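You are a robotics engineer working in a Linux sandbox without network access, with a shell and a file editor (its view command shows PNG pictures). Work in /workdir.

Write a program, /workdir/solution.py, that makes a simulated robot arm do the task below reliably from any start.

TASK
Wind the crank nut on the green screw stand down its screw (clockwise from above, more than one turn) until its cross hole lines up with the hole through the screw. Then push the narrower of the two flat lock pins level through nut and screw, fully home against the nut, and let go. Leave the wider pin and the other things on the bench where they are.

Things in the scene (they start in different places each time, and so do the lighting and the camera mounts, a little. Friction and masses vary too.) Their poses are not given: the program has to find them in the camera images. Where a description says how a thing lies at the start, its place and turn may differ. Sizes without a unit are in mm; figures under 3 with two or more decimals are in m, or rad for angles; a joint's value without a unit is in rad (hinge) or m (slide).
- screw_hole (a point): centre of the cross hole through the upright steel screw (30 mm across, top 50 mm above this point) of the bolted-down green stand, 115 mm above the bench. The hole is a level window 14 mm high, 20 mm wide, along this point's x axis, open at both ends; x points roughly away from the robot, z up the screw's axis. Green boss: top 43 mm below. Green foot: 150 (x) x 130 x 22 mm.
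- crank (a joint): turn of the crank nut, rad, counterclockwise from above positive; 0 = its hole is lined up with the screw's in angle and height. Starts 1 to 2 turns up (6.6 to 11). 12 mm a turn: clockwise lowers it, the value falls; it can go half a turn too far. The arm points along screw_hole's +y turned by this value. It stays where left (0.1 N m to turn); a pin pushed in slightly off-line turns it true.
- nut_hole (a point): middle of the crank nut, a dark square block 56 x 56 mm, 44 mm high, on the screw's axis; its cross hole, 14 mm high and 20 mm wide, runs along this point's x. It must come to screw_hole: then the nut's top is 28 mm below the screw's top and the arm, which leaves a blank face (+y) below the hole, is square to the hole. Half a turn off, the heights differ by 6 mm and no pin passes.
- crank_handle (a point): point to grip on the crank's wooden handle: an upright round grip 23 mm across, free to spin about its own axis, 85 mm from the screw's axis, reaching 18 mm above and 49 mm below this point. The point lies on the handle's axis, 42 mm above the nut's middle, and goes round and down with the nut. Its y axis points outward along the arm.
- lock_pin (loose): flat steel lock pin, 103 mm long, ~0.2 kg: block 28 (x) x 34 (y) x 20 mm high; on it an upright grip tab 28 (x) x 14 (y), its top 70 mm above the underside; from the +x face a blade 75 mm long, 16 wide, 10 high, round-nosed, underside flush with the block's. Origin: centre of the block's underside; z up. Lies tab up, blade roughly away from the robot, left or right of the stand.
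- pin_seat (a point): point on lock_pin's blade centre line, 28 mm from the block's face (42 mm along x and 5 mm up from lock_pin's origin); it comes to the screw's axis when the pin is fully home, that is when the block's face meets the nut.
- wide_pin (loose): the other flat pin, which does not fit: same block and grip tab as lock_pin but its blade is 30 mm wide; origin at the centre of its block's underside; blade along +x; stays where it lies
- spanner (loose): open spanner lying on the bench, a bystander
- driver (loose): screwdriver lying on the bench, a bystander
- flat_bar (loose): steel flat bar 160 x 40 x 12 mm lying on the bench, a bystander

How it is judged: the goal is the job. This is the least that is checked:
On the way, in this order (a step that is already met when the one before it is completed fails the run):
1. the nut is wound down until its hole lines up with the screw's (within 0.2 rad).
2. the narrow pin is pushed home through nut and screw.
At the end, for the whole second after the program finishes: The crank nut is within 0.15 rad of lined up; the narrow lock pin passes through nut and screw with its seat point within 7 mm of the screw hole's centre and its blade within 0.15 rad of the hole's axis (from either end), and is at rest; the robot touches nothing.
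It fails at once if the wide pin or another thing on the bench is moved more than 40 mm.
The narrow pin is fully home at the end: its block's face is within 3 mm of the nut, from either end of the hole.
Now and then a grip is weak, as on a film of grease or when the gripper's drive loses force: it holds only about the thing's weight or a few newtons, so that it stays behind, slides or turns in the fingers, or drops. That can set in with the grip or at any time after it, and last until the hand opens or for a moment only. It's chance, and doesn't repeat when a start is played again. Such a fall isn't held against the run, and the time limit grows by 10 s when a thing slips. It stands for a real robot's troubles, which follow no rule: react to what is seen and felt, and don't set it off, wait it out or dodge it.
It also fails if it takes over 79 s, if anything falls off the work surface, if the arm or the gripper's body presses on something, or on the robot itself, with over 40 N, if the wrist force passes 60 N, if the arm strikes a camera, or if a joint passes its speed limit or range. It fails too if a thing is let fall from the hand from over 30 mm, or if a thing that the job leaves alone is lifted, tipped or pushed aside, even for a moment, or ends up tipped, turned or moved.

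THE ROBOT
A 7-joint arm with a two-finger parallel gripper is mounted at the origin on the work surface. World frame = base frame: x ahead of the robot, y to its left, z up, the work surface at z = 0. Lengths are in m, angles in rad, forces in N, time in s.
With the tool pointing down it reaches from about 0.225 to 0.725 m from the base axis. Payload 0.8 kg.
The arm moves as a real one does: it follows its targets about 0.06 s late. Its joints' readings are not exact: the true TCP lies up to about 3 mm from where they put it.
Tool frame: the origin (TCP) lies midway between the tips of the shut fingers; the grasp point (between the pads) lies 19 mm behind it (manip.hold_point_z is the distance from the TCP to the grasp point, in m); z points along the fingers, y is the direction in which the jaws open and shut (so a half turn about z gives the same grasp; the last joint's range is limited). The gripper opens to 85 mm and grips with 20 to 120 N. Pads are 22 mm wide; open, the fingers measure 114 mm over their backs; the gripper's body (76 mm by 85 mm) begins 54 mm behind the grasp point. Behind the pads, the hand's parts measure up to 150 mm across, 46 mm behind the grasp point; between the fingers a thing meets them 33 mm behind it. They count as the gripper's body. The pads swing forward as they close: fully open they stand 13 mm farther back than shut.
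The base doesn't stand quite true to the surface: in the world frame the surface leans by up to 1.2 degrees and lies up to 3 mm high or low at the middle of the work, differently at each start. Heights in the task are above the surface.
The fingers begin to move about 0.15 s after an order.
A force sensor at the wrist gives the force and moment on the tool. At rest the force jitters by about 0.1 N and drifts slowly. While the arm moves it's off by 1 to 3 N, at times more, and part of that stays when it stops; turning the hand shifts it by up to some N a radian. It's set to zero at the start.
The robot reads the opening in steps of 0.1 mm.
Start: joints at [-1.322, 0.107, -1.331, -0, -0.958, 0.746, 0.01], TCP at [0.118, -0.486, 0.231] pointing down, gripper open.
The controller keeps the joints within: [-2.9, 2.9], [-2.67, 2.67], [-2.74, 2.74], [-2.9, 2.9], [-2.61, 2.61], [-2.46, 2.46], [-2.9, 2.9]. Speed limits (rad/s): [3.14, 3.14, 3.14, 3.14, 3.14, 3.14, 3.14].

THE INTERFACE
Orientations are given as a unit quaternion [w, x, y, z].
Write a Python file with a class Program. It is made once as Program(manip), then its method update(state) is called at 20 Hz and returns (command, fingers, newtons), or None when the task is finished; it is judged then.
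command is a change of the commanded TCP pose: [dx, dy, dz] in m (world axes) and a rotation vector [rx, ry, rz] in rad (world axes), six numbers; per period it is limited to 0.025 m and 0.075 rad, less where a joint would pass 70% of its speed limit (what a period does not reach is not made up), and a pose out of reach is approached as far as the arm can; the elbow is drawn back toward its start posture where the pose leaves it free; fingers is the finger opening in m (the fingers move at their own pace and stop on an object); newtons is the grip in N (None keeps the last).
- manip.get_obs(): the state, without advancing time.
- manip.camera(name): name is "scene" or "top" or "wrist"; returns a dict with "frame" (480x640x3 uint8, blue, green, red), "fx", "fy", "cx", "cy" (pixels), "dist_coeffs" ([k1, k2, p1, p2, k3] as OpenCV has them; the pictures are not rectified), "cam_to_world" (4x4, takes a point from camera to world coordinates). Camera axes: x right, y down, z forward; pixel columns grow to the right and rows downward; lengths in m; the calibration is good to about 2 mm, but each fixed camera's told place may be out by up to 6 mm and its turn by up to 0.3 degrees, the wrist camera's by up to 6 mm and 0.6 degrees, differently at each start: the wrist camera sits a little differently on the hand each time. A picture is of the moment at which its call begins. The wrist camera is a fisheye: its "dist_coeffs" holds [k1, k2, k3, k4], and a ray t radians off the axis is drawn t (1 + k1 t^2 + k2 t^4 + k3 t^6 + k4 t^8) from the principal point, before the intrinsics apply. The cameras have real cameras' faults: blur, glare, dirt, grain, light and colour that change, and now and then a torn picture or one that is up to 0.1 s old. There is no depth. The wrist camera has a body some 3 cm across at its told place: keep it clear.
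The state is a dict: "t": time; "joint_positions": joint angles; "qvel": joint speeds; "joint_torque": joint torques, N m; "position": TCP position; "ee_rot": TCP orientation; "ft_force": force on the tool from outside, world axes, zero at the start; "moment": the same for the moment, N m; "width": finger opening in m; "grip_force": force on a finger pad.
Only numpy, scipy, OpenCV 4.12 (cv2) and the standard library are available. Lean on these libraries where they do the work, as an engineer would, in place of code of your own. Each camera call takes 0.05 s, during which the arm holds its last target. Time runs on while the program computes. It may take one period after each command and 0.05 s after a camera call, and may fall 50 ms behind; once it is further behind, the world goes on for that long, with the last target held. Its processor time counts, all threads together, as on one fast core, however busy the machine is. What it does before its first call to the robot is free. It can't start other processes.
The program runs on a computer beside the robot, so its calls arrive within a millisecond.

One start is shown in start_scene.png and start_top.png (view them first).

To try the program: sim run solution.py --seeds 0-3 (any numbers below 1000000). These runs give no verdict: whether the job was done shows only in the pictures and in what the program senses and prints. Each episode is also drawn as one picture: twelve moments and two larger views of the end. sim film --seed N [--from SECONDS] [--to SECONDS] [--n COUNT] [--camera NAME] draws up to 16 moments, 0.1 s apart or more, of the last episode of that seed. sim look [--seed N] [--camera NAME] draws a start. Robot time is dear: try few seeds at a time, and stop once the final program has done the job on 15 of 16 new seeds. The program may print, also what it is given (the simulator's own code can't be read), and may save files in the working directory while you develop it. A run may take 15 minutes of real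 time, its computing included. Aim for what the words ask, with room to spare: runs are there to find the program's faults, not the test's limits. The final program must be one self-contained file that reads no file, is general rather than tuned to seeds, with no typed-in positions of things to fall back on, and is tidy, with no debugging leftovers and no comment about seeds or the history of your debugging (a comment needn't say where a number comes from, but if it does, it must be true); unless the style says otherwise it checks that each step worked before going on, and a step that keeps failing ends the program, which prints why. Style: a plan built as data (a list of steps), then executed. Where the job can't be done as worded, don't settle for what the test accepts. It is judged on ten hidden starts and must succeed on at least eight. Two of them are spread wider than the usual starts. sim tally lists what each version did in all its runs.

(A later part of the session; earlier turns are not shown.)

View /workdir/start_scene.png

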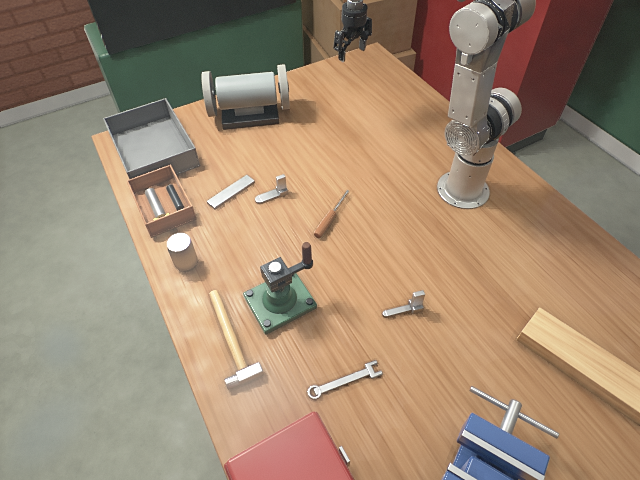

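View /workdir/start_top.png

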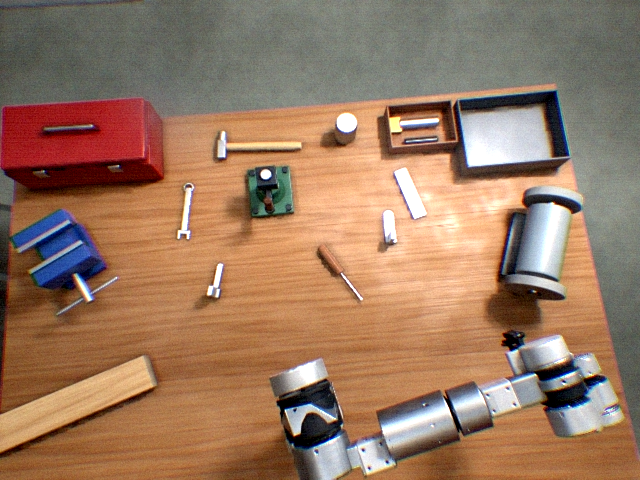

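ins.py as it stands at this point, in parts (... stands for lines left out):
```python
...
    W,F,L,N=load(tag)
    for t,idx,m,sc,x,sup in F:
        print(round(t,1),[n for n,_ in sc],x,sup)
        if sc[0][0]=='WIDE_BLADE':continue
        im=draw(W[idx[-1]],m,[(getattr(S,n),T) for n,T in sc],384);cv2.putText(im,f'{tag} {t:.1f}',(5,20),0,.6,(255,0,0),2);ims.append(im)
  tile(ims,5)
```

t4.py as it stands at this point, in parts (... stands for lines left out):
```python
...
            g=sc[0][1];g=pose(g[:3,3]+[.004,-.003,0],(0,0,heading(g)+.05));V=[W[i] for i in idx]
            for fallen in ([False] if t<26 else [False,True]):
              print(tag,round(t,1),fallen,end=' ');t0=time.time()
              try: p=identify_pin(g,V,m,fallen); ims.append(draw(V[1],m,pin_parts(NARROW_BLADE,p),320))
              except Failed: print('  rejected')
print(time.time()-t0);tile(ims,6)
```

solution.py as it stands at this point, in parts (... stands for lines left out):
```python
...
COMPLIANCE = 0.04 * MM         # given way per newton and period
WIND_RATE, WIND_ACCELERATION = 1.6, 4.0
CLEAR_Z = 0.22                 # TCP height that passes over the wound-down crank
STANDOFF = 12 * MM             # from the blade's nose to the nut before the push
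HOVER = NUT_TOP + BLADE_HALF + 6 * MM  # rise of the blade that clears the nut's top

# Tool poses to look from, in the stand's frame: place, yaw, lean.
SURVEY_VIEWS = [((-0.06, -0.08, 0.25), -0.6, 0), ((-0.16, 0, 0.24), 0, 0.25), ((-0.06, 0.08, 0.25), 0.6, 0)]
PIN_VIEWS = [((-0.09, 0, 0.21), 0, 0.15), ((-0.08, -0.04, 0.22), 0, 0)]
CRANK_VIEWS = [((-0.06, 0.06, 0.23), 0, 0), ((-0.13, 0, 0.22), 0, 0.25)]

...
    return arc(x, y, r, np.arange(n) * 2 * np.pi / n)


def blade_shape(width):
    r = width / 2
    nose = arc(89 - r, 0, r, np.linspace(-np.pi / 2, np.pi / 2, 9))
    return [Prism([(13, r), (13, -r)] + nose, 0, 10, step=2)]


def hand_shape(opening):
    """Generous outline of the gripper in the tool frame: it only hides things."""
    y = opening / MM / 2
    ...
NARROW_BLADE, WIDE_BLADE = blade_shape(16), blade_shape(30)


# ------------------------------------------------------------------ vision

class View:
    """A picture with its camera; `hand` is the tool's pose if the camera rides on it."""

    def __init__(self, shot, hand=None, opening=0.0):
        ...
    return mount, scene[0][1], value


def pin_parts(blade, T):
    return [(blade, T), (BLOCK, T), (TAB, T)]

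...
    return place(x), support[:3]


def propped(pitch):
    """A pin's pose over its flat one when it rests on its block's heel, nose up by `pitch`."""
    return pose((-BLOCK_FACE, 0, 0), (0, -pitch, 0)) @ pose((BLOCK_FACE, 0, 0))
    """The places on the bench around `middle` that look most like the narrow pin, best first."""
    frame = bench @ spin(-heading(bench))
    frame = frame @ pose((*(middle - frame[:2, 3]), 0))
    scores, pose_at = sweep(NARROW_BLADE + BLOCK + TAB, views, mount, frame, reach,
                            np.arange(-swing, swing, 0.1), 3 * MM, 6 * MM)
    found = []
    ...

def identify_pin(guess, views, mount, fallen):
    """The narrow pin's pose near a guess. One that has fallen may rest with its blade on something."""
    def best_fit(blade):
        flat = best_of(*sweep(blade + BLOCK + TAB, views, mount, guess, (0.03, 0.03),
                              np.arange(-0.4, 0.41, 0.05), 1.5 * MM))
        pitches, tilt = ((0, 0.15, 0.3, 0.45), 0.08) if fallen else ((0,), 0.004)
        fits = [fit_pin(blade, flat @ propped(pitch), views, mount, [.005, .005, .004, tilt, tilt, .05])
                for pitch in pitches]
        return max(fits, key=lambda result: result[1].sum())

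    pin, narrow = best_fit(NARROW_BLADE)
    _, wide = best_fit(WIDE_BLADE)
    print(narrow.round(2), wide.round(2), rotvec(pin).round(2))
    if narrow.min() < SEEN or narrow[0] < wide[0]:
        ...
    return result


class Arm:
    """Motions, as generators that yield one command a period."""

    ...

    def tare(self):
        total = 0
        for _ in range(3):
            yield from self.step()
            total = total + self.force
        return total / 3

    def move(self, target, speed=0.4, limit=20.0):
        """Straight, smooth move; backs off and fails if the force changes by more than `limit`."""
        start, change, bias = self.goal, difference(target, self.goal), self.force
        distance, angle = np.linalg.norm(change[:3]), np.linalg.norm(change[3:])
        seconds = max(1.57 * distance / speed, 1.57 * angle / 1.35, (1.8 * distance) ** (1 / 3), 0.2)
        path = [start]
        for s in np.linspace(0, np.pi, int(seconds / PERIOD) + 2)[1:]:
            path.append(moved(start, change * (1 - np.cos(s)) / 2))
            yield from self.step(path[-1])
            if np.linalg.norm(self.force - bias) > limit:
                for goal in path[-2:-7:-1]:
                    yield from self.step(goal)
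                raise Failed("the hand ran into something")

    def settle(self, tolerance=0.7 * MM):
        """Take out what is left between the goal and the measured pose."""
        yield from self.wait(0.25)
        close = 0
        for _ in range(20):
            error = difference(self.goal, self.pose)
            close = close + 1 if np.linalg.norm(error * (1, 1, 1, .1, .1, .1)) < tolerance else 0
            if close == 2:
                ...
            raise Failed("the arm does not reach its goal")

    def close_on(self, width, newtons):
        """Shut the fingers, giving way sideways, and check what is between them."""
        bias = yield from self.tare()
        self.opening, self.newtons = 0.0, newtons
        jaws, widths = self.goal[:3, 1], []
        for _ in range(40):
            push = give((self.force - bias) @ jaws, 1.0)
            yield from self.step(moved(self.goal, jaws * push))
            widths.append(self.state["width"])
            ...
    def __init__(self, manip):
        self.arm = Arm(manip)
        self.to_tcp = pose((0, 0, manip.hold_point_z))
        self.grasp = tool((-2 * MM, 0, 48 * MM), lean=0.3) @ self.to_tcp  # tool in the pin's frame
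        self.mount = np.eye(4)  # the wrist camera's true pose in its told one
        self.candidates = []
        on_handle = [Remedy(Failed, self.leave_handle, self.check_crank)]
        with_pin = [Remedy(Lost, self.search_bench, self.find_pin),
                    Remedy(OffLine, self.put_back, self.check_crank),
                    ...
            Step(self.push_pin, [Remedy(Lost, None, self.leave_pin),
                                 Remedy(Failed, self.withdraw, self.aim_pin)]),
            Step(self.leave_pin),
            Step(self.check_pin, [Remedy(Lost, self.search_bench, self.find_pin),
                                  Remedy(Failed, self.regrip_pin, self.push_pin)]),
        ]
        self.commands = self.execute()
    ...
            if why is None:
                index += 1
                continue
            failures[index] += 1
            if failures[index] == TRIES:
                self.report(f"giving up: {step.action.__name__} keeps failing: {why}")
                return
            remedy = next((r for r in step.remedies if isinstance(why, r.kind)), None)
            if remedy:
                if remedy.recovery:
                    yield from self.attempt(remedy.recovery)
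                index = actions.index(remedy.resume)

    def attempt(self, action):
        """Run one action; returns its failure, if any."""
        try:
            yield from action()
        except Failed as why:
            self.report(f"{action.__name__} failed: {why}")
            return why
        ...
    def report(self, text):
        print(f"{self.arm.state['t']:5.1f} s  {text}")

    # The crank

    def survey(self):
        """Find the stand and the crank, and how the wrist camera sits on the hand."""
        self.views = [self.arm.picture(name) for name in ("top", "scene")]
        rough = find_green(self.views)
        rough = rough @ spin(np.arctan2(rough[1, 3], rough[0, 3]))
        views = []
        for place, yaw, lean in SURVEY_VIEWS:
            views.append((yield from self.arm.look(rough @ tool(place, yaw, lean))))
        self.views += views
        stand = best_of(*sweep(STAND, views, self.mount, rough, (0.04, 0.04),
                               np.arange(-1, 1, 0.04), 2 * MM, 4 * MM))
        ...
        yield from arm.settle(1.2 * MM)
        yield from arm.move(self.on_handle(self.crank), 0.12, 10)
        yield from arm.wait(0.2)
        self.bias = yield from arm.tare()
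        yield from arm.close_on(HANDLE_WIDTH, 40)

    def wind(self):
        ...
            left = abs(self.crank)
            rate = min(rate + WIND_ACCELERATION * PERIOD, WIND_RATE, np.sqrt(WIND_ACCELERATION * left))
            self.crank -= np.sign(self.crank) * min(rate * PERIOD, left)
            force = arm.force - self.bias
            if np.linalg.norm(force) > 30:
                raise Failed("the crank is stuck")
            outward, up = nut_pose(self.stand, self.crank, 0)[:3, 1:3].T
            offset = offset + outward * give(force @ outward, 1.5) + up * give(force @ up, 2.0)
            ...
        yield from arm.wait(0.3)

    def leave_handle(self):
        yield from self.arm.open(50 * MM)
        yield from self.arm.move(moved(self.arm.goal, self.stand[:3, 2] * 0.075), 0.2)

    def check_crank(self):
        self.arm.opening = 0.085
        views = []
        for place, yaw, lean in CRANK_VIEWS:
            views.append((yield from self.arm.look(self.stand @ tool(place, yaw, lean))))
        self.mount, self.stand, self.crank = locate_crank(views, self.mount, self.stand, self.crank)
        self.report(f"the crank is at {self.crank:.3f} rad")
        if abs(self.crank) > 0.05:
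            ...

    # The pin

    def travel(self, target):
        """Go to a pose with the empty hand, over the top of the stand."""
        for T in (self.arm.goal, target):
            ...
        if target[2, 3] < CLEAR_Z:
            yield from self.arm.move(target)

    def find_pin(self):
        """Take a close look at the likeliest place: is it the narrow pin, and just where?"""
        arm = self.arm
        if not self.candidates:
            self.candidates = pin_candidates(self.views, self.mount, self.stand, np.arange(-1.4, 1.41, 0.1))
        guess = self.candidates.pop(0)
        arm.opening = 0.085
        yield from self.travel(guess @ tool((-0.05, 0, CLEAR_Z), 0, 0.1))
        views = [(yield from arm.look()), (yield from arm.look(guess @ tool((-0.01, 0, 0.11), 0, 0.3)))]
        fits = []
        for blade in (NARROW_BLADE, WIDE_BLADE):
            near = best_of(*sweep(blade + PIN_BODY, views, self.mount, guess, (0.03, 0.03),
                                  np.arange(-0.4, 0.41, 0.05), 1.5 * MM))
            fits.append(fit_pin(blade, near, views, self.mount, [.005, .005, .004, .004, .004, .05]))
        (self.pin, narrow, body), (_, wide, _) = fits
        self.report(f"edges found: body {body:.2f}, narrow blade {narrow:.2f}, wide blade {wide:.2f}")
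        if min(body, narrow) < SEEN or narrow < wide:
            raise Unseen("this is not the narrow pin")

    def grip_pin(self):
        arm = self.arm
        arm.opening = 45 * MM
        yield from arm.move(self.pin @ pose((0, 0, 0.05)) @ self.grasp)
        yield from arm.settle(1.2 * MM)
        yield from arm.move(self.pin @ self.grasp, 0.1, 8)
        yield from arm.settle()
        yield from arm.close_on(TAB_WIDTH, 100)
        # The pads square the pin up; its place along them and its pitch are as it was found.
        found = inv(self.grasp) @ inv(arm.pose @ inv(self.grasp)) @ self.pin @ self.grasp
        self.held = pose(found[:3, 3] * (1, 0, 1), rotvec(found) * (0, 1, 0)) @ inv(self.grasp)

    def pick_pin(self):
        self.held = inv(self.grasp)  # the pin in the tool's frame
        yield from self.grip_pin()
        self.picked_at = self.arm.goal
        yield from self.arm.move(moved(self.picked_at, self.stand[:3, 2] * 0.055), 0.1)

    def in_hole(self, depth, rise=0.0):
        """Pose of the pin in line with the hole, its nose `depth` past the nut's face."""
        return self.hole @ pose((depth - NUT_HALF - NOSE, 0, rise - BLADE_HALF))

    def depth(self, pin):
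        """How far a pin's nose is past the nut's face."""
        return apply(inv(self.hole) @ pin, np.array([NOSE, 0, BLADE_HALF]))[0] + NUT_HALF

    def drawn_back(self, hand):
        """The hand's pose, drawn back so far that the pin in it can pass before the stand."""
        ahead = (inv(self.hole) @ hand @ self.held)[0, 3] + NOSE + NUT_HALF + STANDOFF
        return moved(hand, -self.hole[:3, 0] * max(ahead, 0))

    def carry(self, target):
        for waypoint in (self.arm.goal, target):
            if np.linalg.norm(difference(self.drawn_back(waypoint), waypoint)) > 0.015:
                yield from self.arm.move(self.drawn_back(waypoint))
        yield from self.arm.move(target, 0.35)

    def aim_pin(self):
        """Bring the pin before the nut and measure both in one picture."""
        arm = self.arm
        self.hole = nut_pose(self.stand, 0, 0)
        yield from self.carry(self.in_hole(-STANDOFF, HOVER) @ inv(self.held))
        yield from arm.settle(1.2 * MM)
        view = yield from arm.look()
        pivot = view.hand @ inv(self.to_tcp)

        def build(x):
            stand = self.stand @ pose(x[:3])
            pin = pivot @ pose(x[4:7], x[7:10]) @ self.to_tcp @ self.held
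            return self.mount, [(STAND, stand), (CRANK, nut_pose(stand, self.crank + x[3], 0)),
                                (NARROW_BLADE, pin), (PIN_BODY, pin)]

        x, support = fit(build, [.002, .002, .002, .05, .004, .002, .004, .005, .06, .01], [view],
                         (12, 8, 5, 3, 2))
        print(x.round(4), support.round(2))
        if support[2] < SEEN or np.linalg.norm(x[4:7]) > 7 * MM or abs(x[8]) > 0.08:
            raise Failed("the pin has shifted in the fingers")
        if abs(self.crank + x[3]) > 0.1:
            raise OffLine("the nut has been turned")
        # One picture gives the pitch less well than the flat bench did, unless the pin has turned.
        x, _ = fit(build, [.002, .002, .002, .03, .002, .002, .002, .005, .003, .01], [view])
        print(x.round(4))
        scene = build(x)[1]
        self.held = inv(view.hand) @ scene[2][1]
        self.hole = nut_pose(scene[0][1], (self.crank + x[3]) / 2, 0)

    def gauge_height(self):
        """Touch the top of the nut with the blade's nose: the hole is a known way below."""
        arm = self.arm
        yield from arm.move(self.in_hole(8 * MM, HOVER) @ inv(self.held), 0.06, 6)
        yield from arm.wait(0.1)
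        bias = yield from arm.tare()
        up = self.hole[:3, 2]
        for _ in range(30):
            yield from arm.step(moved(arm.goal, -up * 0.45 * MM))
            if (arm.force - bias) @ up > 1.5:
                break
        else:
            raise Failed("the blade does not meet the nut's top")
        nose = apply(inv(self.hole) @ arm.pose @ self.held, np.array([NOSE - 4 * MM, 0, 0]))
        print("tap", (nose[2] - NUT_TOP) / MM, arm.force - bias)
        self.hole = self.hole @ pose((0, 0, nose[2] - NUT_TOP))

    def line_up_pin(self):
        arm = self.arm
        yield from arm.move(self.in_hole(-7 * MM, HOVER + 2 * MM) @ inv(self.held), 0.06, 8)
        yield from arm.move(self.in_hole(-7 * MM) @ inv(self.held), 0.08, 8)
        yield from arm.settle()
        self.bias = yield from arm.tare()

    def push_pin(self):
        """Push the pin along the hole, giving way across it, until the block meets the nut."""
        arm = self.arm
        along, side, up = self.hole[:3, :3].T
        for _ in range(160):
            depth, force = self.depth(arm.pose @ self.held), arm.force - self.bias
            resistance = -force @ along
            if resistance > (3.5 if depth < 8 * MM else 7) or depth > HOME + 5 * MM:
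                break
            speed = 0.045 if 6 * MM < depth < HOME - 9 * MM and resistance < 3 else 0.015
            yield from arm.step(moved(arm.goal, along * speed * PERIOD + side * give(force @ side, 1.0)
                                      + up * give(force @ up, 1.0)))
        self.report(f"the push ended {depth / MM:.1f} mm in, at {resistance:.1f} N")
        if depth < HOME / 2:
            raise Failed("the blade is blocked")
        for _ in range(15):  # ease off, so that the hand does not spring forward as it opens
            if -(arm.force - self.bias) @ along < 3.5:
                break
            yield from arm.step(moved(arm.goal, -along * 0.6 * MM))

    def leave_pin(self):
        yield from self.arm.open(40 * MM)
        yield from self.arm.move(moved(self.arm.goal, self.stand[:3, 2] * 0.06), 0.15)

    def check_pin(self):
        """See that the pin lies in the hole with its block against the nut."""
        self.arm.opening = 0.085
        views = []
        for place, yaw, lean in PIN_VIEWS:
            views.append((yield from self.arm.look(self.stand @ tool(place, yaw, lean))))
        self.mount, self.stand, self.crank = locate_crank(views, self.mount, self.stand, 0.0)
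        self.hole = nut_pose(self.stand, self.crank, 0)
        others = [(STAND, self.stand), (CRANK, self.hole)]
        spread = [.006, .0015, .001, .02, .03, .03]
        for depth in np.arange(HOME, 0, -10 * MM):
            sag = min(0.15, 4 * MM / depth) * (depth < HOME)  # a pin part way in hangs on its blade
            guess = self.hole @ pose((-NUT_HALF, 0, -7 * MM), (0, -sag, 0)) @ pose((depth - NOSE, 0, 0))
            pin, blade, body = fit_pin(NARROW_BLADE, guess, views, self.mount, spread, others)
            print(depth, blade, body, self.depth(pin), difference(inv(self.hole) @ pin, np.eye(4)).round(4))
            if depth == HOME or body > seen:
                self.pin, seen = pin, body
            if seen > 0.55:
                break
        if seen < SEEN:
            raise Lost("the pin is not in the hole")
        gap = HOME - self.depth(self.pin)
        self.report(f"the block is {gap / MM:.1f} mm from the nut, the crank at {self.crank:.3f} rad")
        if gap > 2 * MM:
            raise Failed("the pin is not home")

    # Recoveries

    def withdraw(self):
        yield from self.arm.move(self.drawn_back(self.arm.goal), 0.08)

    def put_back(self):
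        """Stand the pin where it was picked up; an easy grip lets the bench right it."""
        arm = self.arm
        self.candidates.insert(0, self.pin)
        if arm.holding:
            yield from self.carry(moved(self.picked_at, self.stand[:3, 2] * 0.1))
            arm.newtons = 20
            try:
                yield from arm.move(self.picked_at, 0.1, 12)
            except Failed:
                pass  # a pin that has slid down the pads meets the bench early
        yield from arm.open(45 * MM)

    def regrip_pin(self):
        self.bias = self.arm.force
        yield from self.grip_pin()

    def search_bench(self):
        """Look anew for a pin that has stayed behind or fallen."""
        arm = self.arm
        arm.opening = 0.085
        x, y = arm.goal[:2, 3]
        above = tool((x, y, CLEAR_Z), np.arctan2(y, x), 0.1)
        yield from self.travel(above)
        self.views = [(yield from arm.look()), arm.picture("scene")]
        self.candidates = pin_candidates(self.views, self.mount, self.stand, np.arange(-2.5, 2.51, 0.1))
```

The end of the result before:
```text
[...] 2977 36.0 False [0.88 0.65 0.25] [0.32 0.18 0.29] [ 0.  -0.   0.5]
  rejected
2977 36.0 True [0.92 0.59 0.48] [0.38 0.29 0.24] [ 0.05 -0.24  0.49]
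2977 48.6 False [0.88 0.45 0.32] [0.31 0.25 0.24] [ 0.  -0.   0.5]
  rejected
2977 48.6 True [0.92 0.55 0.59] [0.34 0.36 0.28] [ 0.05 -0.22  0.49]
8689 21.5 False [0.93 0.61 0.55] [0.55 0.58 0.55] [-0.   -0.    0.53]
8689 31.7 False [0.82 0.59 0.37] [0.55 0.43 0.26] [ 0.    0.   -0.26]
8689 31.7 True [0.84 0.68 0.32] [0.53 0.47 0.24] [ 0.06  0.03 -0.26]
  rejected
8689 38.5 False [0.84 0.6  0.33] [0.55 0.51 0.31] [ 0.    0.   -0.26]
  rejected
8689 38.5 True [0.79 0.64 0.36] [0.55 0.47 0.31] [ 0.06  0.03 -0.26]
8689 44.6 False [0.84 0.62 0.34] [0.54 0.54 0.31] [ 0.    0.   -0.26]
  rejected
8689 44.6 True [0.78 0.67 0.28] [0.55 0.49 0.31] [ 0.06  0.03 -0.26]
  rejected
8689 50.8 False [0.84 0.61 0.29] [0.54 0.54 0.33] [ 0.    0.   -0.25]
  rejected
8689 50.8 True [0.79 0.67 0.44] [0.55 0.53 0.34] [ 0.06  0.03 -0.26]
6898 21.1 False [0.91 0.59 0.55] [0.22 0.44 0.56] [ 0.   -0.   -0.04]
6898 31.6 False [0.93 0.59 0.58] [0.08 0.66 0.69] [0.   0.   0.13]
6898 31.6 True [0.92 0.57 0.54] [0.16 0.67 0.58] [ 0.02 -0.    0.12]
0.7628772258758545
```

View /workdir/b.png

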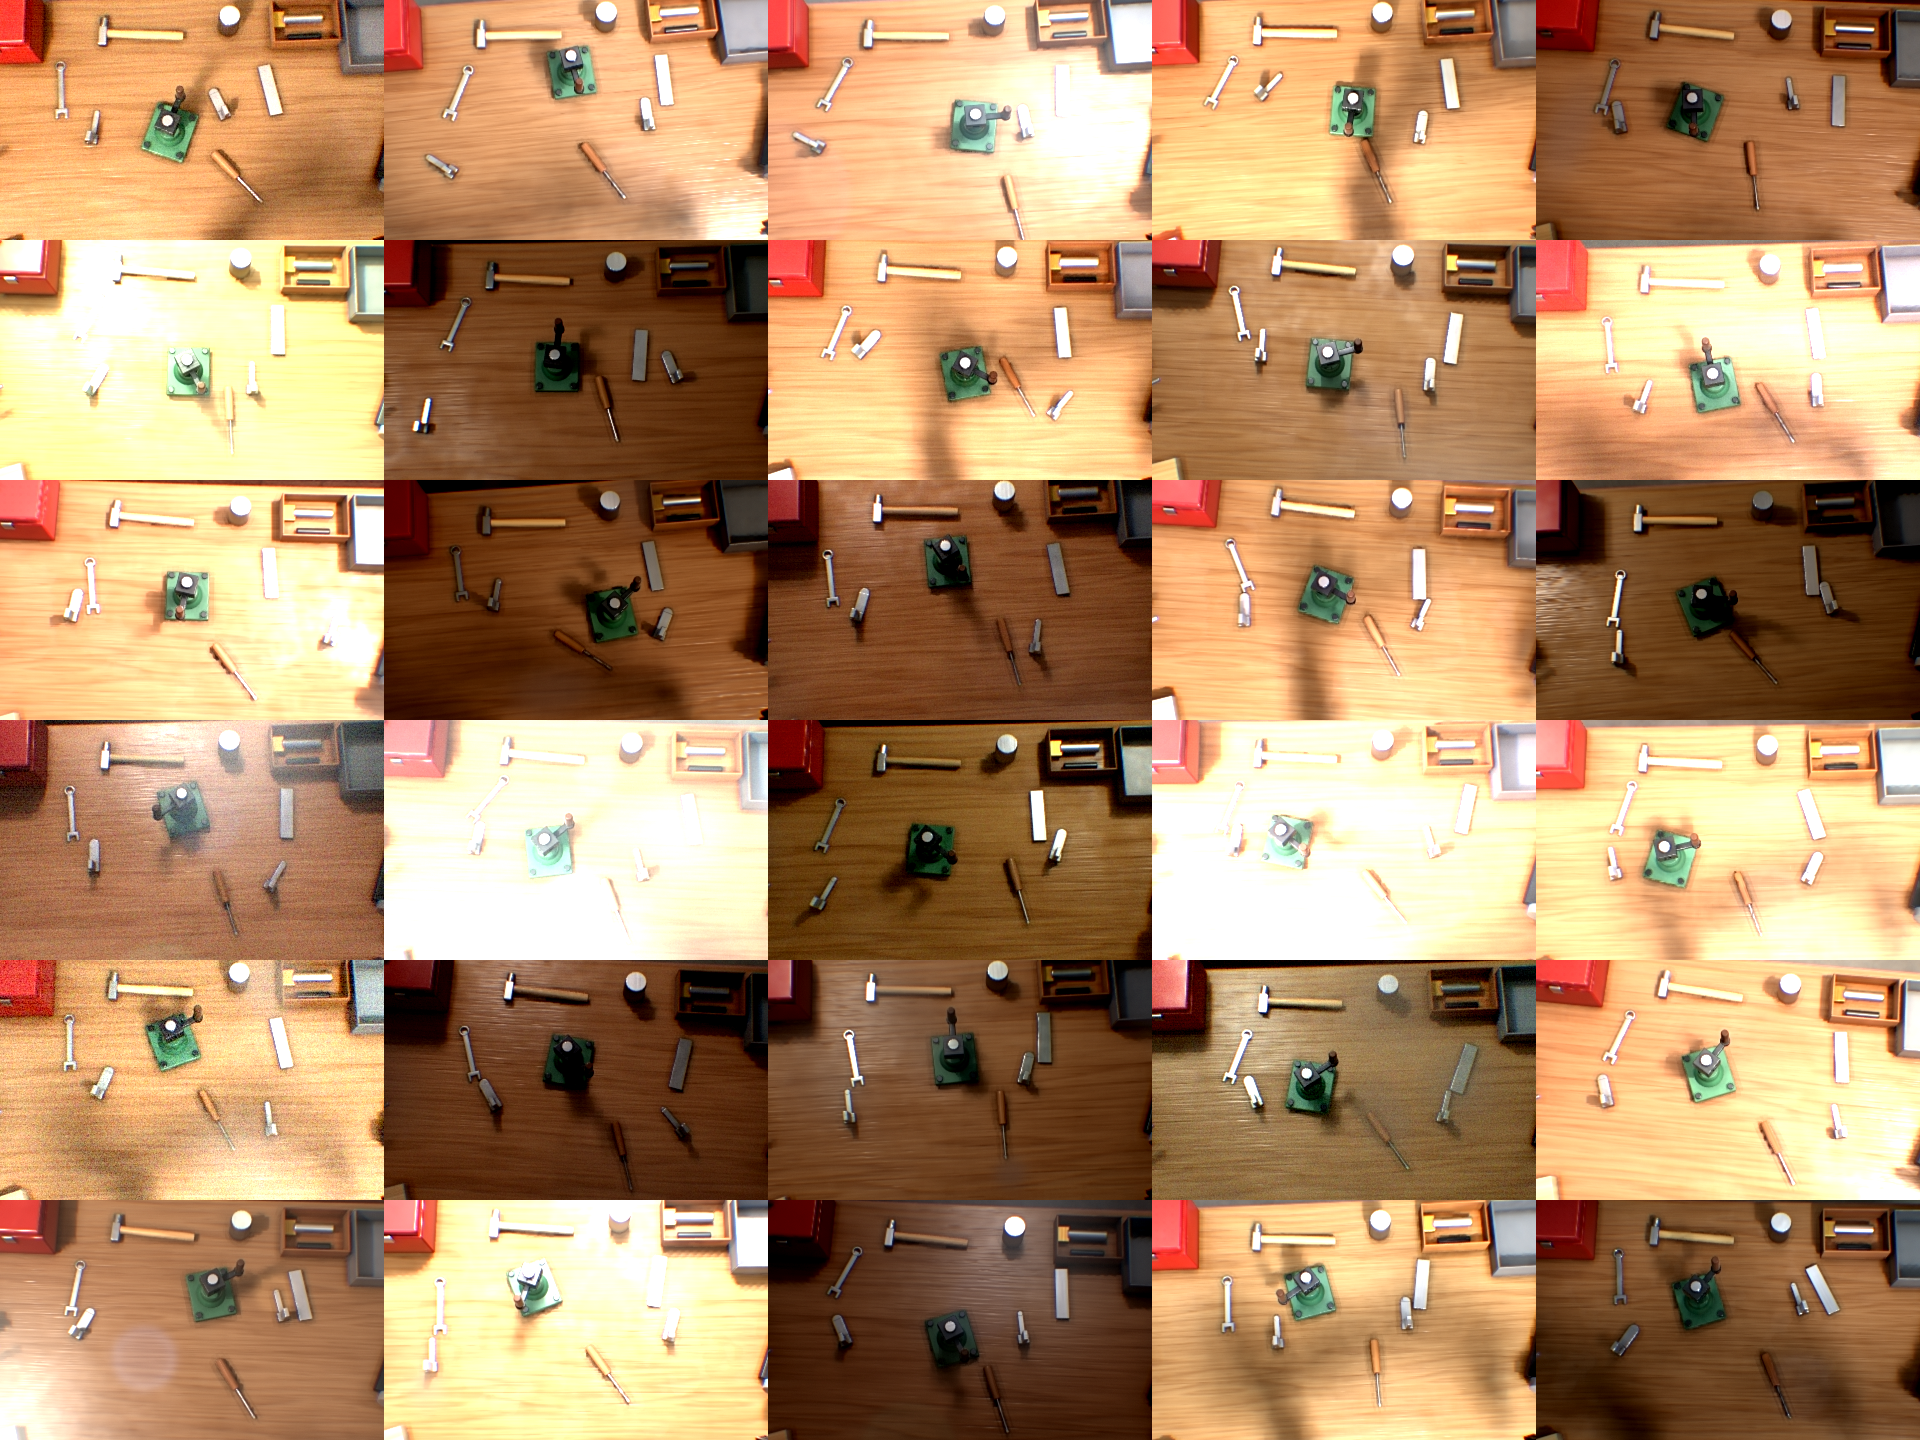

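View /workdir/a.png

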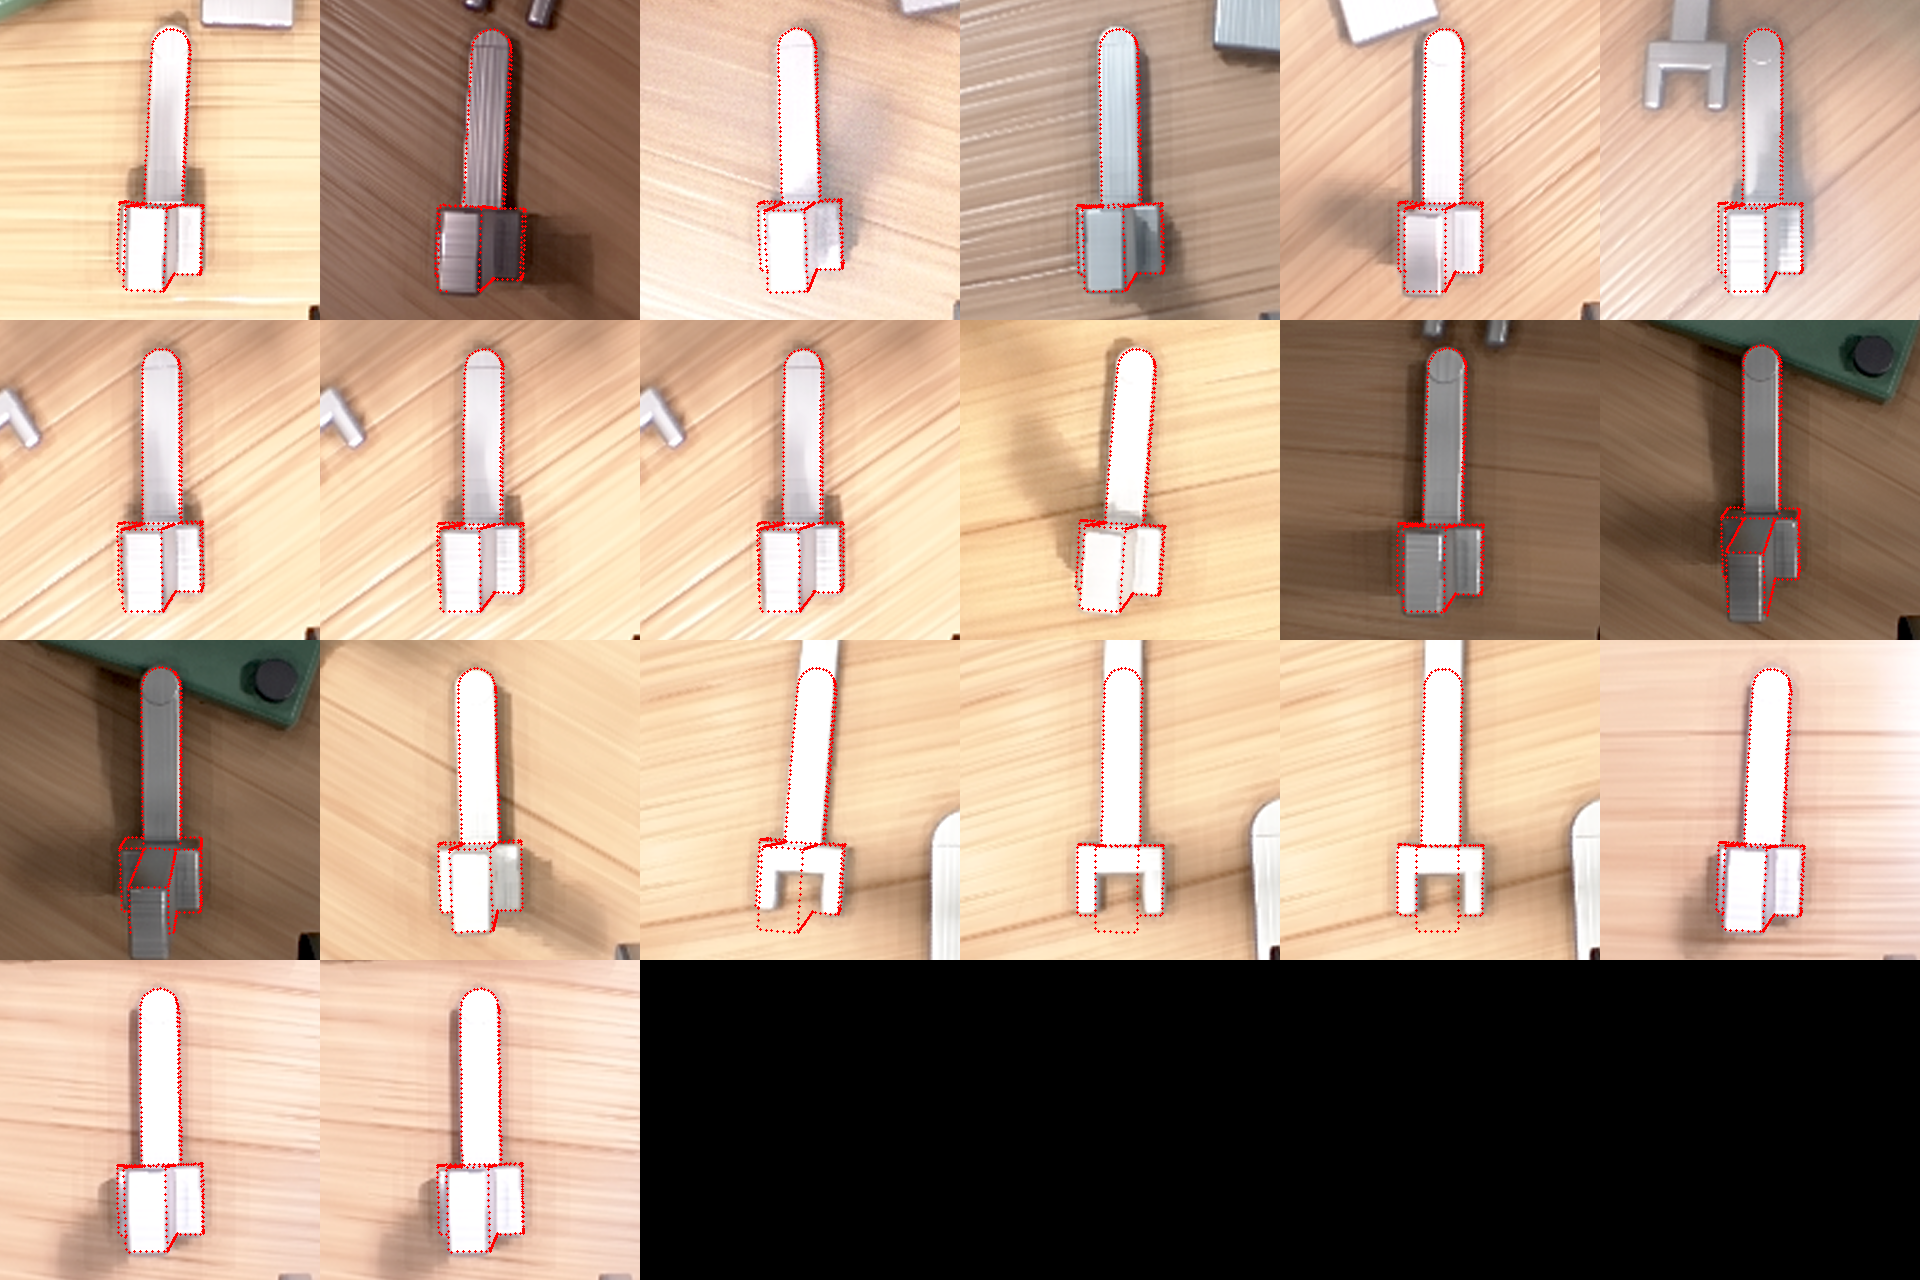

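```bash
cd /workdir; python3 - <<'E'
s=open('solution.py').read()
def rep(a,b):
    global s
    assert s.count(a)>=1,a
    s=s.replace(a,b)
def between(a,b,new):
    global s
    i=s.index(a);j=s.index(b,i) if b else len(s)
    s=s[:i]+new+s[j:]
between('def blade_shape','def hand_shape','''def pin_shapes(blade_width):
    """Blade, nose, block and tab. The nose repeats the blade's tip so that it is scored apart."""
    r = blade_width / 2
    outline = [(13, r), (13, -r)] + arc(89 - r, 0, r, np.linspace(-np.pi / 2, np.pi / 2, 9))
    blade, nose = Prism(outline, 0, 10, step=2), Prism(outline, 0, 10, "top", step=0.7)
    nose.samples = nose.samples[nose.samples[:, 0] > NOSE - 0.4 * r * MM]
    return [[blade], [nose], [Prism(rectangle(-14, 14, -17, 17), 0, 20, step=2)],
            [Prism(rectangle(-13.7, 13.7, -6.7, 6.7), 19, 70, "top side", step=2)]]


''')
between('BLOCK = [','\n\n\n# ------------------------------------------------------------------ vision','''NARROW_PIN, WIDE_PIN = pin_shapes(16), pin_shapes(30)

# For clearance: points on the hand (tool frame) and on the pin, and upright cylinders
# (x, y, radius, top) round the stand with its crank wound down.
HAND_POINTS = MM * np.array([(x * a, y * b, z) for x, y, z in [(11, 40, 0), (20, 70, -45), (20, 70, -90),
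                                                               (38, 43, -73), (38, 43, -110), (38, 43, -150)]
                             for a in (-1, 0, 1) for b in (-1, -0.5, 0, 0.5, 1)])
PIN_POINTS = MM * np.array([(x, y, 0) for x in (-14, 14, 40, 65, 89) for y in (-12, 12)])
STAND_BULK = MM * np.array([(0, 0, 99, 30), (0, 0, 45, 45), (0, 0, 34, 137), (0, 0, 15, 165),
                            (0, 52, 20, 106), (0, 85, 14, 175)])''')
between('def pin_parts','def propped','''def outline_of(pin):
    blade, _, block, tab = pin
    return blade + block + tab


def fit_pin(pin, guess, views, mount, spread, others=()):
    """Fit a pin near a guess; returns its pose and the share of edges found on each part."""
    def build(x):
        place = guess @ pose(x[:3], x[3:])
        return mount, [(part, place) for part in pin] + list(others)

    x, support = fit(build, spread, views)
    return guess @ pose(x[:3], x[3:]), support[:len(pin)]


''')
rep('sweep(NARROW_BLADE + BLOCK + TAB,','sweep(outline_of(NARROW_PIN),')
rep('def best_fit(blade)','def best_fit(shapes)');rep('sweep(blade + BLOCK + TAB,','sweep(outline_of(shapes),');rep('fit_pin(blade, flat','fit_pin(shapes, flat')
rep('best_fit(NARROW_BLADE)','best_fit(NARROW_PIN)');rep('best_fit(WIDE_BLADE)','best_fit(WIDE_PIN)')
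rep('''class Arm:''','''def clearance(stand, points):
    """Least distance of world points from the stand."""
    p = apply(inv(stand), points)[:, None]
    beside = np.linalg.norm(p[..., :2] - STAND_BULK[:, :2], axis=2) - STAND_BULK[:, 2]
    return np.maximum(beside, p[..., 2] - STAND_BULK[:, 3]).min()


class Arm:''')
between('        path = [start]','    def settle','''        for s in np.linspace(0, np.pi, int(seconds / PERIOD) + 2)[1:]:
            yield from self.step(moved(start, change * (1 - np.cos(s)) / 2))
            if np.linalg.norm(self.force - bias) > limit:
                yield from self.relax()
                raise Failed("the hand ran into something")

    def relax(self):
        """Bring the goal back to where the hand is, which takes the load off."""
        change = difference(self.pose, self.goal)[:3]
        for _ in range(2):
            yield from self.step(moved(self.goal, change / 2))
        yield from self.wait(0.15)

''')
rep('''        """Shut the fingers, giving way sideways, and check what is between them."""
        bias = yield from self.tare()''','''        """Shut the fingers, giving way sideways, and check what is between them."""
        yield from self.tare()''')
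rep('''        total = 0
        for _ in range(3):
            yield from self.step()
            total = total + self.force
        return total / 3
''','''        """Take the force at rest as the zero for `load`."""
        readings = []
        for _ in range(3):
            yield from self.step()
            readings.append(self.force)
        self.zero = np.mean(readings, 0)

    @property
    def load(self):
        return self.force - self.zero
''')
rep('give((self.force - bias) @ jaws, 1.0)','give(self.load @ jaws, 1.0)')
rep('for _ in range(40):\n            push','for _ in range(24):\n            push')
rep('''        self.bias = yield from arm.tare()
        yield from arm.close_on(HANDLE''','''        yield from arm.close_on(HANDLE''')
rep('''            force = arm.force - self.bias
            if np.linalg.norm(force) > 30:
                raise''','''            force = arm.load
            if np.linalg.norm(force) > 20:
                yield from arm.relax()
                raise''')
rep('''        yield from self.arm.open(50 * MM)
''','''        if self.arm.state["width"] > HANDLE_WIDTH / 2:
            yield from self.arm.open(50 * MM)
''')
rep('''        self.grasp = tool((-2 * MM, 0, 48 * MM), lean=0.3) @ self.to_tcp  # tool in the pin's frame
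''','')
rep('''        self.candidates = []
''','''        self.candidates = []    # places where the narrow pin may be
        self.disturbed = False  # whether it has been dropped or put back
''')
rep('''            Step(self.check_pin, [Remedy(Lost, self.search_bench, self.find_pin),
''','''            Step(self.check_pin, [Remedy(Unseen, None, self.check_pin),
                                  Remedy(Lost, self.search_bench, self.find_pin),
''')
between('            failures[index] += 1','    def attempt','''            remedy = next((r for r in step.remedies if isinstance(why, r.kind)),
                          Remedy(Failed, None, step.action))
            if remedy.recovery:
                yield from self.attempt(remedy.recovery)
            failures[index] += 1
            if failures[index] == TRIES:
                self.report(f"giving up: {step.action.__name__} keeps failing: {why}")
                return
            index = actions.index(remedy.resume)

''')
rep('''        self.arm.opening = 0.085
        views = []
        for place, yaw, lean in CRANK_VIEWS:
            views.append((yield from self.arm.look(self.stand @ tool(place, yaw, lean))))
''','''        views = yield from self.look_round(self.stand, CRANK_VIEWS)
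''')
rep('''        views = []
        for place, yaw, lean in SURVEY_VIEWS:
            views.append((yield from self.arm.look(rough @ tool(place, yaw, lean))))
''','''        views = yield from self.look_round(rough, SURVEY_VIEWS)
''')
between('    # The crank\n','    def survey','''    def look_round(self, frame, viewpoints):
        """Wrist pictures from several poses; the way to the first leads over the stand."""
        arm = self.arm
        targets = [frame @ tool(*viewpoint) for viewpoint in viewpoints]
        if arm.goal[2, 3] < CLEAR_Z - 0.025:
            yield from arm.move(moved(arm.goal, np.array([0, 0, CLEAR_Z - arm.goal[2, 3]])))
        arm.opening = 0.085
        views = []
        for target in targets:
            views.append((yield from arm.look(target)))
        return views

    # The crank

''')
between('    def travel',None,'''    def find_pin(self):
        """Take a close look at the likeliest place: is it the narrow pin, and just where?"""
        if not self.candidates:
            self.candidates = pin_candidates(self.views, self.mount, self.stand, (0.46, 0), (0.25, 0.58), 1.6)
        guess = self.candidates.pop(0)
        inward = -np.sign(guess[1, 3])
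        views = yield from self.look_round(guess, [((-0.05, 0.07 * inward, CLEAR_Z), 0, 0.1),
                                                   ((-0.02, 0, 0.125), 0, 0.3)])
        self.pin = identify_pin(guess, views, self.mount, self.disturbed)

    def grasp(self, lean):
        """The tool in the pin's frame. Leaning back keeps the camera away from the crank."""
        return tool((-2 * MM, 0, 48 * MM), lean=lean) @ self.to_tcp

    def grip_pin(self, grasp):
        arm = self.arm
        arm.opening = 45 * MM
        yield from arm.move(self.pin @ pose((0, 0, 0.05)) @ grasp)
        yield from arm.settle(1.2 * MM)
        yield from arm.move(self.pin @ grasp, 0.1, 8)
        yield from arm.settle()
        yield from arm.close_on(TAB_WIDTH, 100)
        # The pads square the pin up; its place along them and its pitch stay as they were found.
        found = inv(arm.pose) @ self.pin @ grasp
        self.held = pose(found[:3, 3] * (1, 0, 1), rotvec(found) * (0, 1, 0)) @ inv(grasp)

    def pick_pin(self):
        def room(grasp):
            return min(clearance(self.stand, apply(self.pin @ grasp, HAND_POINTS)), MARGIN)

        self.picked_from = self.pin
        yield from self.grip_pin(max(map(self.grasp, (0.3, 0.5, 0.1)), key=room))
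        self.picked_at = self.arm.goal
        yield from self.arm.move(moved(self.picked_at, self.stand[:3, 2] * 0.055), 0.1)

    def in_hole(self, depth, rise=0.0):
        """Tool pose that holds the pin in line with the hole, its nose `depth` past the nut's face."""
        return self.hole @ pose((depth - NUT_HALF - NOSE, 0, rise - BLADE_HALF)) @ inv(self.held)

    def depth(self, pin):
        """How far a pin's nose is past the nut's face."""
        return apply(inv(self.hole) @ pin, np.array([NOSE, 0, BLADE_HALF]))[0] + NUT_HALF

    def drawn_back(self, hand):
        """The tool pose drawn back so far that the pin can pass before the nut."""
        ahead = (inv(self.hole) @ hand @ self.held)[0, 3] + NOSE + NUT_HALF + STANDOFF
        return moved(hand, -self.hole[:3, 0] * max(ahead, 0))

    def carry(self, target):
        """Take the pin to a tool pose: straight, round the front of the stand, or over it."""
        start = self.arm.goal
        points = np.vstack([HAND_POINTS, apply(self.held, PIN_POINTS)])

        def room(route):
            return min(clearance(self.stand, apply(moved(a, s * difference(b, a)), points))
                       for a, b in zip([start] + route, route) for s in np.linspace(0, 1, 15))

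        def lifted(hand):
            return moved(hand, np.array([0, 0, CLEAR_Z + 0.01 - hand[2, 3]]))

        needed = min(MARGIN, 0.9 * room([start]), 0.9 * clearance(self.stand, apply(target, points)))
        routes = [[target], [self.drawn_back(start), target], [self.drawn_back(target), target]]
        route = next((r for r in routes if room(r) > needed), [lifted(start), lifted(target), target])
        print("route", len(route), needed)
        for waypoint in route:
            yield from self.arm.move(waypoint, 0.35)

    def aim_pin(self):
        """Bring the pin before the nut and measure both in one picture."""
        arm = self.arm
        self.hole = nut_pose(self.stand, 0, 0)
        yield from self.carry(self.in_hole(-STANDOFF, HOVER))
        yield from arm.settle(1.2 * MM)
        view = yield from arm.look()
        pivot = view.hand @ inv(self.to_tcp)

        def build(x):
            stand = self.stand @ pose(x[:3])
            pin = pivot @ pose(x[4:7], x[7:10]) @ self.to_tcp @ self.held
            return self.mount, [(STAND, stand), (CRANK, nut_pose(stand, self.crank + x[3], 0)),
                                *((part, pin) for part in NARROW_PIN)]

        x, support = fit(build, [.002, .002, .002, .05, .004, .002, .004, .005, .06, .01], [view],
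                         (12, 8, 5, 3, 2))
        print(x.round(4), support.round(2))
        if support[2:4].min() < SEEN or np.linalg.norm(x[4:7]) > 8 * MM or abs(x[8]) > 0.09:
            raise Failed("the pin has shifted in the fingers")
        if support[1] < SEEN or abs(self.crank + x[3]) > 0.1:
            raise OffLine("the nut has been turned")
        stand, _, pin = (T for _, T in build(x)[1][:3])
        self.held = inv(view.hand) @ pin
        self.hole = nut_pose(stand, (self.crank + x[3]) / 2, 0)

    def gauge_height(self):
        """Touch the top of the nut with the blade's nose: the hole is a known way below."""
        arm = self.arm
        yield from arm.move(self.in_hole(8 * MM, HOVER), 0.06, 6)
        yield from arm.wait(0.1)
        yield from arm.tare()
        up = self.hole[:3, 2]
        for _ in range(36):
            yield from arm.step(moved(arm.goal, -up * 0.45 * MM))
            if arm.load @ up > 1.5:
                break
        else:
            raise Failed("the blade does not meet the nut's top")
        nose = apply(inv(self.hole) @ arm.pose @ self.held, np.array([NOSE - 4 * MM, 0, 0]))
        print("tap", (nose[2] - NUT_TOP) / MM)
        self.hole = self.hole @ pose((0, 0, nose[2] - NUT_TOP))

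    def line_up_pin(self):
        arm = self.arm
        yield from arm.move(self.in_hole(-7 * MM, HOVER + 2 * MM), 0.06, 8)
        yield from arm.move(self.in_hole(-7 * MM), 0.08, 8)
        yield from arm.settle()
        yield from arm.tare()

    def push_pin(self):
        """Push the pin along the hole, giving way across it, until the block meets the nut."""
        arm = self.arm
        along, side, up = self.hole[:3, :3].T
        for _ in range(160):
            depth, resistance = self.depth(arm.pose @ self.held), -arm.load @ along
            if resistance > (3.5 if depth < 8 * MM else 7) or depth > HOME + 5 * MM:
                break
            speed = 0.045 if 6 * MM < depth < HOME - 9 * MM and resistance < 3 else 0.015
            yield from arm.step(moved(arm.goal, along * speed * PERIOD + side * give(arm.load @ side, 1.0)
                                      + up * give(arm.load @ up, 1.0)))
        self.report(f"the push ended {depth / MM:.1f} mm in, at {resistance:.1f} N")
        if depth < HOME / 2:
            raise Failed("the blade is blocked")
        for _ in range(15):  # ease off, so that the hand does not spring forward as it opens
            if -arm.load @ along < 3.5:
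                break
            yield from arm.step(moved(arm.goal, -along * 0.6 * MM))

    def leave_pin(self):
        yield from self.arm.open(40 * MM)
        yield from self.arm.move(moved(self.arm.goal, self.stand[:3, 2] * 0.065), 0.15)

    def check_pin(self):
        """See that the pin lies in the hole with its block against the nut."""
        views = yield from self.look_round(self.stand, SEATED_VIEWS)
        self.mount, self.stand, self.crank = locate_crank(views, self.mount, self.stand, 0.0)
        self.hole = nut_pose(self.stand, self.crank, 0)
        others = [(STAND, self.stand), (CRANK, self.hole)]
        seen = -1
        for depth in np.arange(HOME, 0, -10 * MM):
            sag = min(0.15, 4 * MM / depth) if depth < HOME else 0  # part way in, it hangs on its blade
            guess = self.hole @ pose((-NUT_HALF, 0, -7 * MM), (0, -sag, 0)) @ pose((depth - NOSE, 0, 0))
            pin, support = fit_pin(NARROW_PIN, guess, views, self.mount, [.006, .0015, .001, .02, .03, .03], others)
            print(round(depth, 3), support.round(2), self.depth(pin))
            if support[2:].mean() > seen:
                self.pin, seen = pin, support[2:].mean()
            if seen > 1.5 * SEEN:
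                break
        if seen < SEEN:
            raise Lost("the pin is not in the hole")
        gap = HOME - self.depth(self.pin)
        self.report(f"the block is {gap / MM:.1f} mm from the nut, the crank at {self.crank:.3f} rad")
        if gap > 2 * MM:
            raise Failed("the pin is not home")

    # Recoveries

    def withdraw(self):
        yield from self.arm.move(self.drawn_back(self.arm.goal), 0.08)

    def put_back(self):
        """Stand the pin where it was picked up; an easy grip lets the bench right it."""
        arm, up = self.arm, self.stand[:3, 2]
        self.candidates.insert(0, self.picked_from)
        self.disturbed = True
        try:
            if arm.holding:
                self.hole = nut_pose(self.stand, 0, 0)
                yield from self.carry(moved(self.picked_at, up * 0.08))
                arm.newtons = 20
                yield from arm.tare()
                while difference(arm.goal, self.picked_at)[:3] @ up > 0 and arm.load @ up < 8:
                    yield from arm.step(moved(arm.goal, -up * 2.5 * MM))
                yield from arm.wait(0.15)
        except Lost:
            yield from self.search_bench()
        else:
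            yield from arm.open(45 * MM)

    def regrip_pin(self):
        """Take hold of a pin that is part way in, and level it."""
        yield from self.grip_pin(self.grasp(0.3))
        yield from self.arm.move(self.in_hole(self.depth(self.pin), -1 * MM), 0.03, 15)

    def search_bench(self):
        """Look anew for a pin that has stayed behind or fallen."""
        x, y = self.arm.pose[:2, 3]
        self.disturbed = True
        views = yield from self.look_round(pose((x, y, 0), (0, 0, np.arctan2(y, x))),
                                           [((-0.03, 0, CLEAR_Z), 0, 0.1)])
        self.views = views + [self.arm.picture("scene")]
        self.candidates = pin_candidates(self.views, self.mount, self.stand, (x, y), (0.15, 0.18), 2.3)
''')
rep('PIN_VIEWS = [((-0.09, 0, 0.21)','SEATED_VIEWS = [((-0.09, 0, 0.21)')
rep('STANDOFF = 12','MARGIN = 12 * MM               # room to keep between the stand and the hand or pin\nSTANDOFF = 12')
open('solution.py','w').write(s)
h=open('hook.py').read()
a=h.index('    nm=');b=h.index('\n',a)
h=h[:a]+"    nm={id(STAND):'STAND',id(CRANK):'CRANK',**{id(p):f'NARROW_PIN[{i}]' for i,p in enumerate(NARROW_PIN)},**{id(p):f'WIDE_PIN[{i}]' for i,p in enumerate(WIDE_PIN)}}"+h[b:]
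open('hook.py','w').write(h)
h=open('ins.py').read().replace("getattr(S,n)","eval(n)").replace("sc[0][0]=='WIDE_BLADE'","sc[0][0].startswith('WIDE')");open('ins.py','w').write(h)
E
sed -i 's/pin_parts(NARROW_BLADE,p)/[(q,p) for q in NARROW_PIN]/' t4.py
cat >> t4.py <<'E'
for tag in '6256 7535 9585 3806 8021 0926 9941 0400 2977 6898'.split():
    W,F,L,N=load(tag)
    for t,idx,m,sc,x,sup in F:
        if sc[0][0]=='STAND' and len(sc)==4 and abs(x[8])<.001:
            v=W[idx[0]];tcp=pose((0,0,.0187));piv=v.hand@inv(tcp);held=inv(v.hand)@sc[2][1]
            def build(x):
                pin=piv@pose(x[4:7],x[7:10])@tcp@held
                return m,[(STAND,sc[0][1]@pose(x[:3])),(CRANK,sc[1][1]@pose(x[:3])@spin(x[3])),*((p,pin) for p in NARROW_PIN)]
            x,sup=fit(build,[.002, .002, .002, .05, .004, .002, .004, .005, .06, .01],[v],(12,8,5,3,2));print(tag,round(t),x[4:],sup.round(2))
E
OMP_NUM_THREADS=1 python3 t4.py
```

```text
6256 23.5 False [0.88 0.73 0.59 0.61] [0.28 0.16 0.5  0.61] [-0.   -0.   -0.04]
7535 24.6 False [0.9  0.7  0.54 0.67] [0.6  0.4  0.53 0.67] [ 0.   -0.    0.56]
9585 23.2 False [0.92 0.73 0.44 0.5 ] [0.28 0.16 0.49 0.46] [-0.    0.    0.33]
3806 21.1 False [0.92 0.72 0.51 0.57] [0.52 0.34 0.52 0.65] [-0.   -0.   -0.18]
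8021 24.1 False [0.92 0.73 0.55 0.57] [0.18 0.48 0.58 0.57] [ 0.  -0.  -0.7]
0926 25.6 False [0.84 0.72 0.51 0.46] [0.4  0.28 0.56 0.51] [-0.   0.  -0.7]
9941 23.7 False [0.89 0.73 0.51 0.53] [0.28 0.06 0.46 0.41] [-0.    0.   -0.59]
9941 32.7 False [0.9  0.73 0.51 0.6 ] [0.23 0.1  0.48 0.56] [-0.   0.  -0.6]
9941 32.7 True [0.9  0.73 0.48 0.57] [0.26 0.12 0.5  0.55] [-0.01 -0.01 -0.6 ]
0400 21.7 False [0.92 0.74 0.57 0.62] [0.22 0.16 0.61 0.53] [ 0.   -0.   -0.27]
2977 22.1 False [0.92 0.74 0.53 0.6 ] [0.28 0.14 0.61 0.58] [ 0.   -0.    0.08]
2977 32.1 False [0.28 0.18 0.41 0.41] [0.9  0.81 0.65 0.62] [-0.   0.  -0.3]
  rejected
2977 32.1 True [0.31 0.18 0.39 0.47] [0.9  0.81 0.64 0.61] [-0.02 -0.   -0.29]
  rejected
2977 36.0 False [0.91 0.67 0.64 0.31] [0.33 0.14 0.21 0.27] [ 0.  -0.   0.5]
  rejected
2977 36.0 True [0.93 0.71 0.58 0.48] [0.36 0.19 0.28 0.24] [ 0.05 -0.24  0.49]
2977 48.6 False [0.92 0.7  0.51 0.3 ] [0.31 0.15 0.25 0.25] [ 0.  -0.   0.5]
  rejected
2977 48.6 True [0.92 0.69 0.55 0.59] [0.33 0.16 0.36 0.28] [ 0.05 -0.22  0.49]
8689 21.5 False [0.93 0.73 0.61 0.55] [0.57 0.45 0.58 0.56] [-0.    0.    0.53]
8689 31.7 False [0.82 0.01 0.59 0.37] [0.55 0.05 0.42 0.26] [ 0.    0.   -0.26]
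  rejected
8689 31.7 True [0.84 0.   0.68 0.32] [0.52 0.05 0.48 0.25] [ 0.06  0.04 -0.26]
  rejected
8689 38.5 False [0.84 0.   0.6  0.33] [0.55 0.06 0.49 0.31] [ 0.    0.   -0.26]
  rejected
8689 38.5 True [0.79 0.   0.65 0.47] [0.55 0.06 0.49 0.31] [ 0.06  0.02 -0.26]
  rejected
8689 44.6 False [0.84 0.02 0.62 0.35] [0.55 0.06 0.54 0.31] [ 0.    0.   -0.26]
  rejected
8689 44.6 True [0.79 0.01 0.68 0.3 ] [0.55 0.06 0.5  0.31] [ 0.06  0.03 -0.26]
  rejected
8689 50.8 False [0.84 0.01 0.61 0.3 ] [0.55 0.05 0.53 0.34] [ 0.    0.   -0.25]
  rejected
8689 50.8 True [0.79 0.01 0.69 0.41] [0.55 0.05 0.53 0.32] [ 0.06  0.03 -0.26]
  rejected
6898 21.1 False [0.91 0.7  0.52 0.58] [0.23 0.12 0.45 0.55] [ 0.   -0.   -0.04]
6898 31.6 False [0.93 0.71 0.56 0.63] [0.07 0.33 0.64 0.51] [0.   0.   0.13]
6898 31.6 True [0.92 0.7  0.58 0.58] [0.07 0.37 0.63 0.56] [ 0.02 -0.    0.12]
1.0256221294403076
6256 29 [ 0.001   0.0005 -0.0031  0.0007  0.0196 -0.0015] [0.75 0.74 0.77 0.61 0.4  0.42]
7535 31 [ 0.001   0.0004 -0.0026  0.0002  0.0167 -0.0028] [0.7  0.71 0.76 0.6  0.36 0.48]
9585 30 [ 0.0005  0.0002 -0.0011  0.0006  0.0063 -0.0006] [0.7  0.71 0.72 0.6  0.36 0.38]
3806 27 [ 0.0017  0.0004 -0.004   0.0003  0.0026 -0.0022] [0.68 0.6  0.65 0.61 0.47 0.52]
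8021 30 [-0.0016  0.0004 -0.0019  0.0006  0.024   0.0002] [0.71 0.68 0.64 0.61 0.17 0.5 ]
0926 32 [ 0.0006  0.     -0.0008  0.0005 -0.0121  0.0001] [0.78 0.67 0.89 0.6  0.23 0.13]
9941 39 [-0.0004  0.0003 -0.0032  0.0002  0.0102 -0.0008] [0.77 0.7  0.7  0.6  0.44 0.56]
0400 28 [-0.0003  0.0003 -0.003   0.0006  0.0085  0.0002] [0.78 0.72 0.7  0.61 0.27 0.57]
0400 28 [ 0.0009  0.0002 -0.0026  0.0005  0.0084  0.0003] [0.77 0.72 0.71 0.61 0.27 0.55]
2977 41 [ 0.0019  0.0004 -0.001   0.0009  0.0202 -0.0046] [0.79 0.67 0.77 0.57 0.16 0.09]
2977 54 [ 0.0013  0.0002 -0.0002  0.0015  0.0038 -0.0062] [0.78 0.67 0.79 0.56 0.18 0.12]
6898 27 [ 0.0015  0.0006 -0.0036  0.0003  0.004  -0.0038] [0.78 0.68 0.69 0.6  0.36 0.45]
6898 36 [ 0.0008  0.0003 -0.0027  0.0001  0.009   0.0009] [0.8  0.7  0.65 0.6  0.29 0.47]
```

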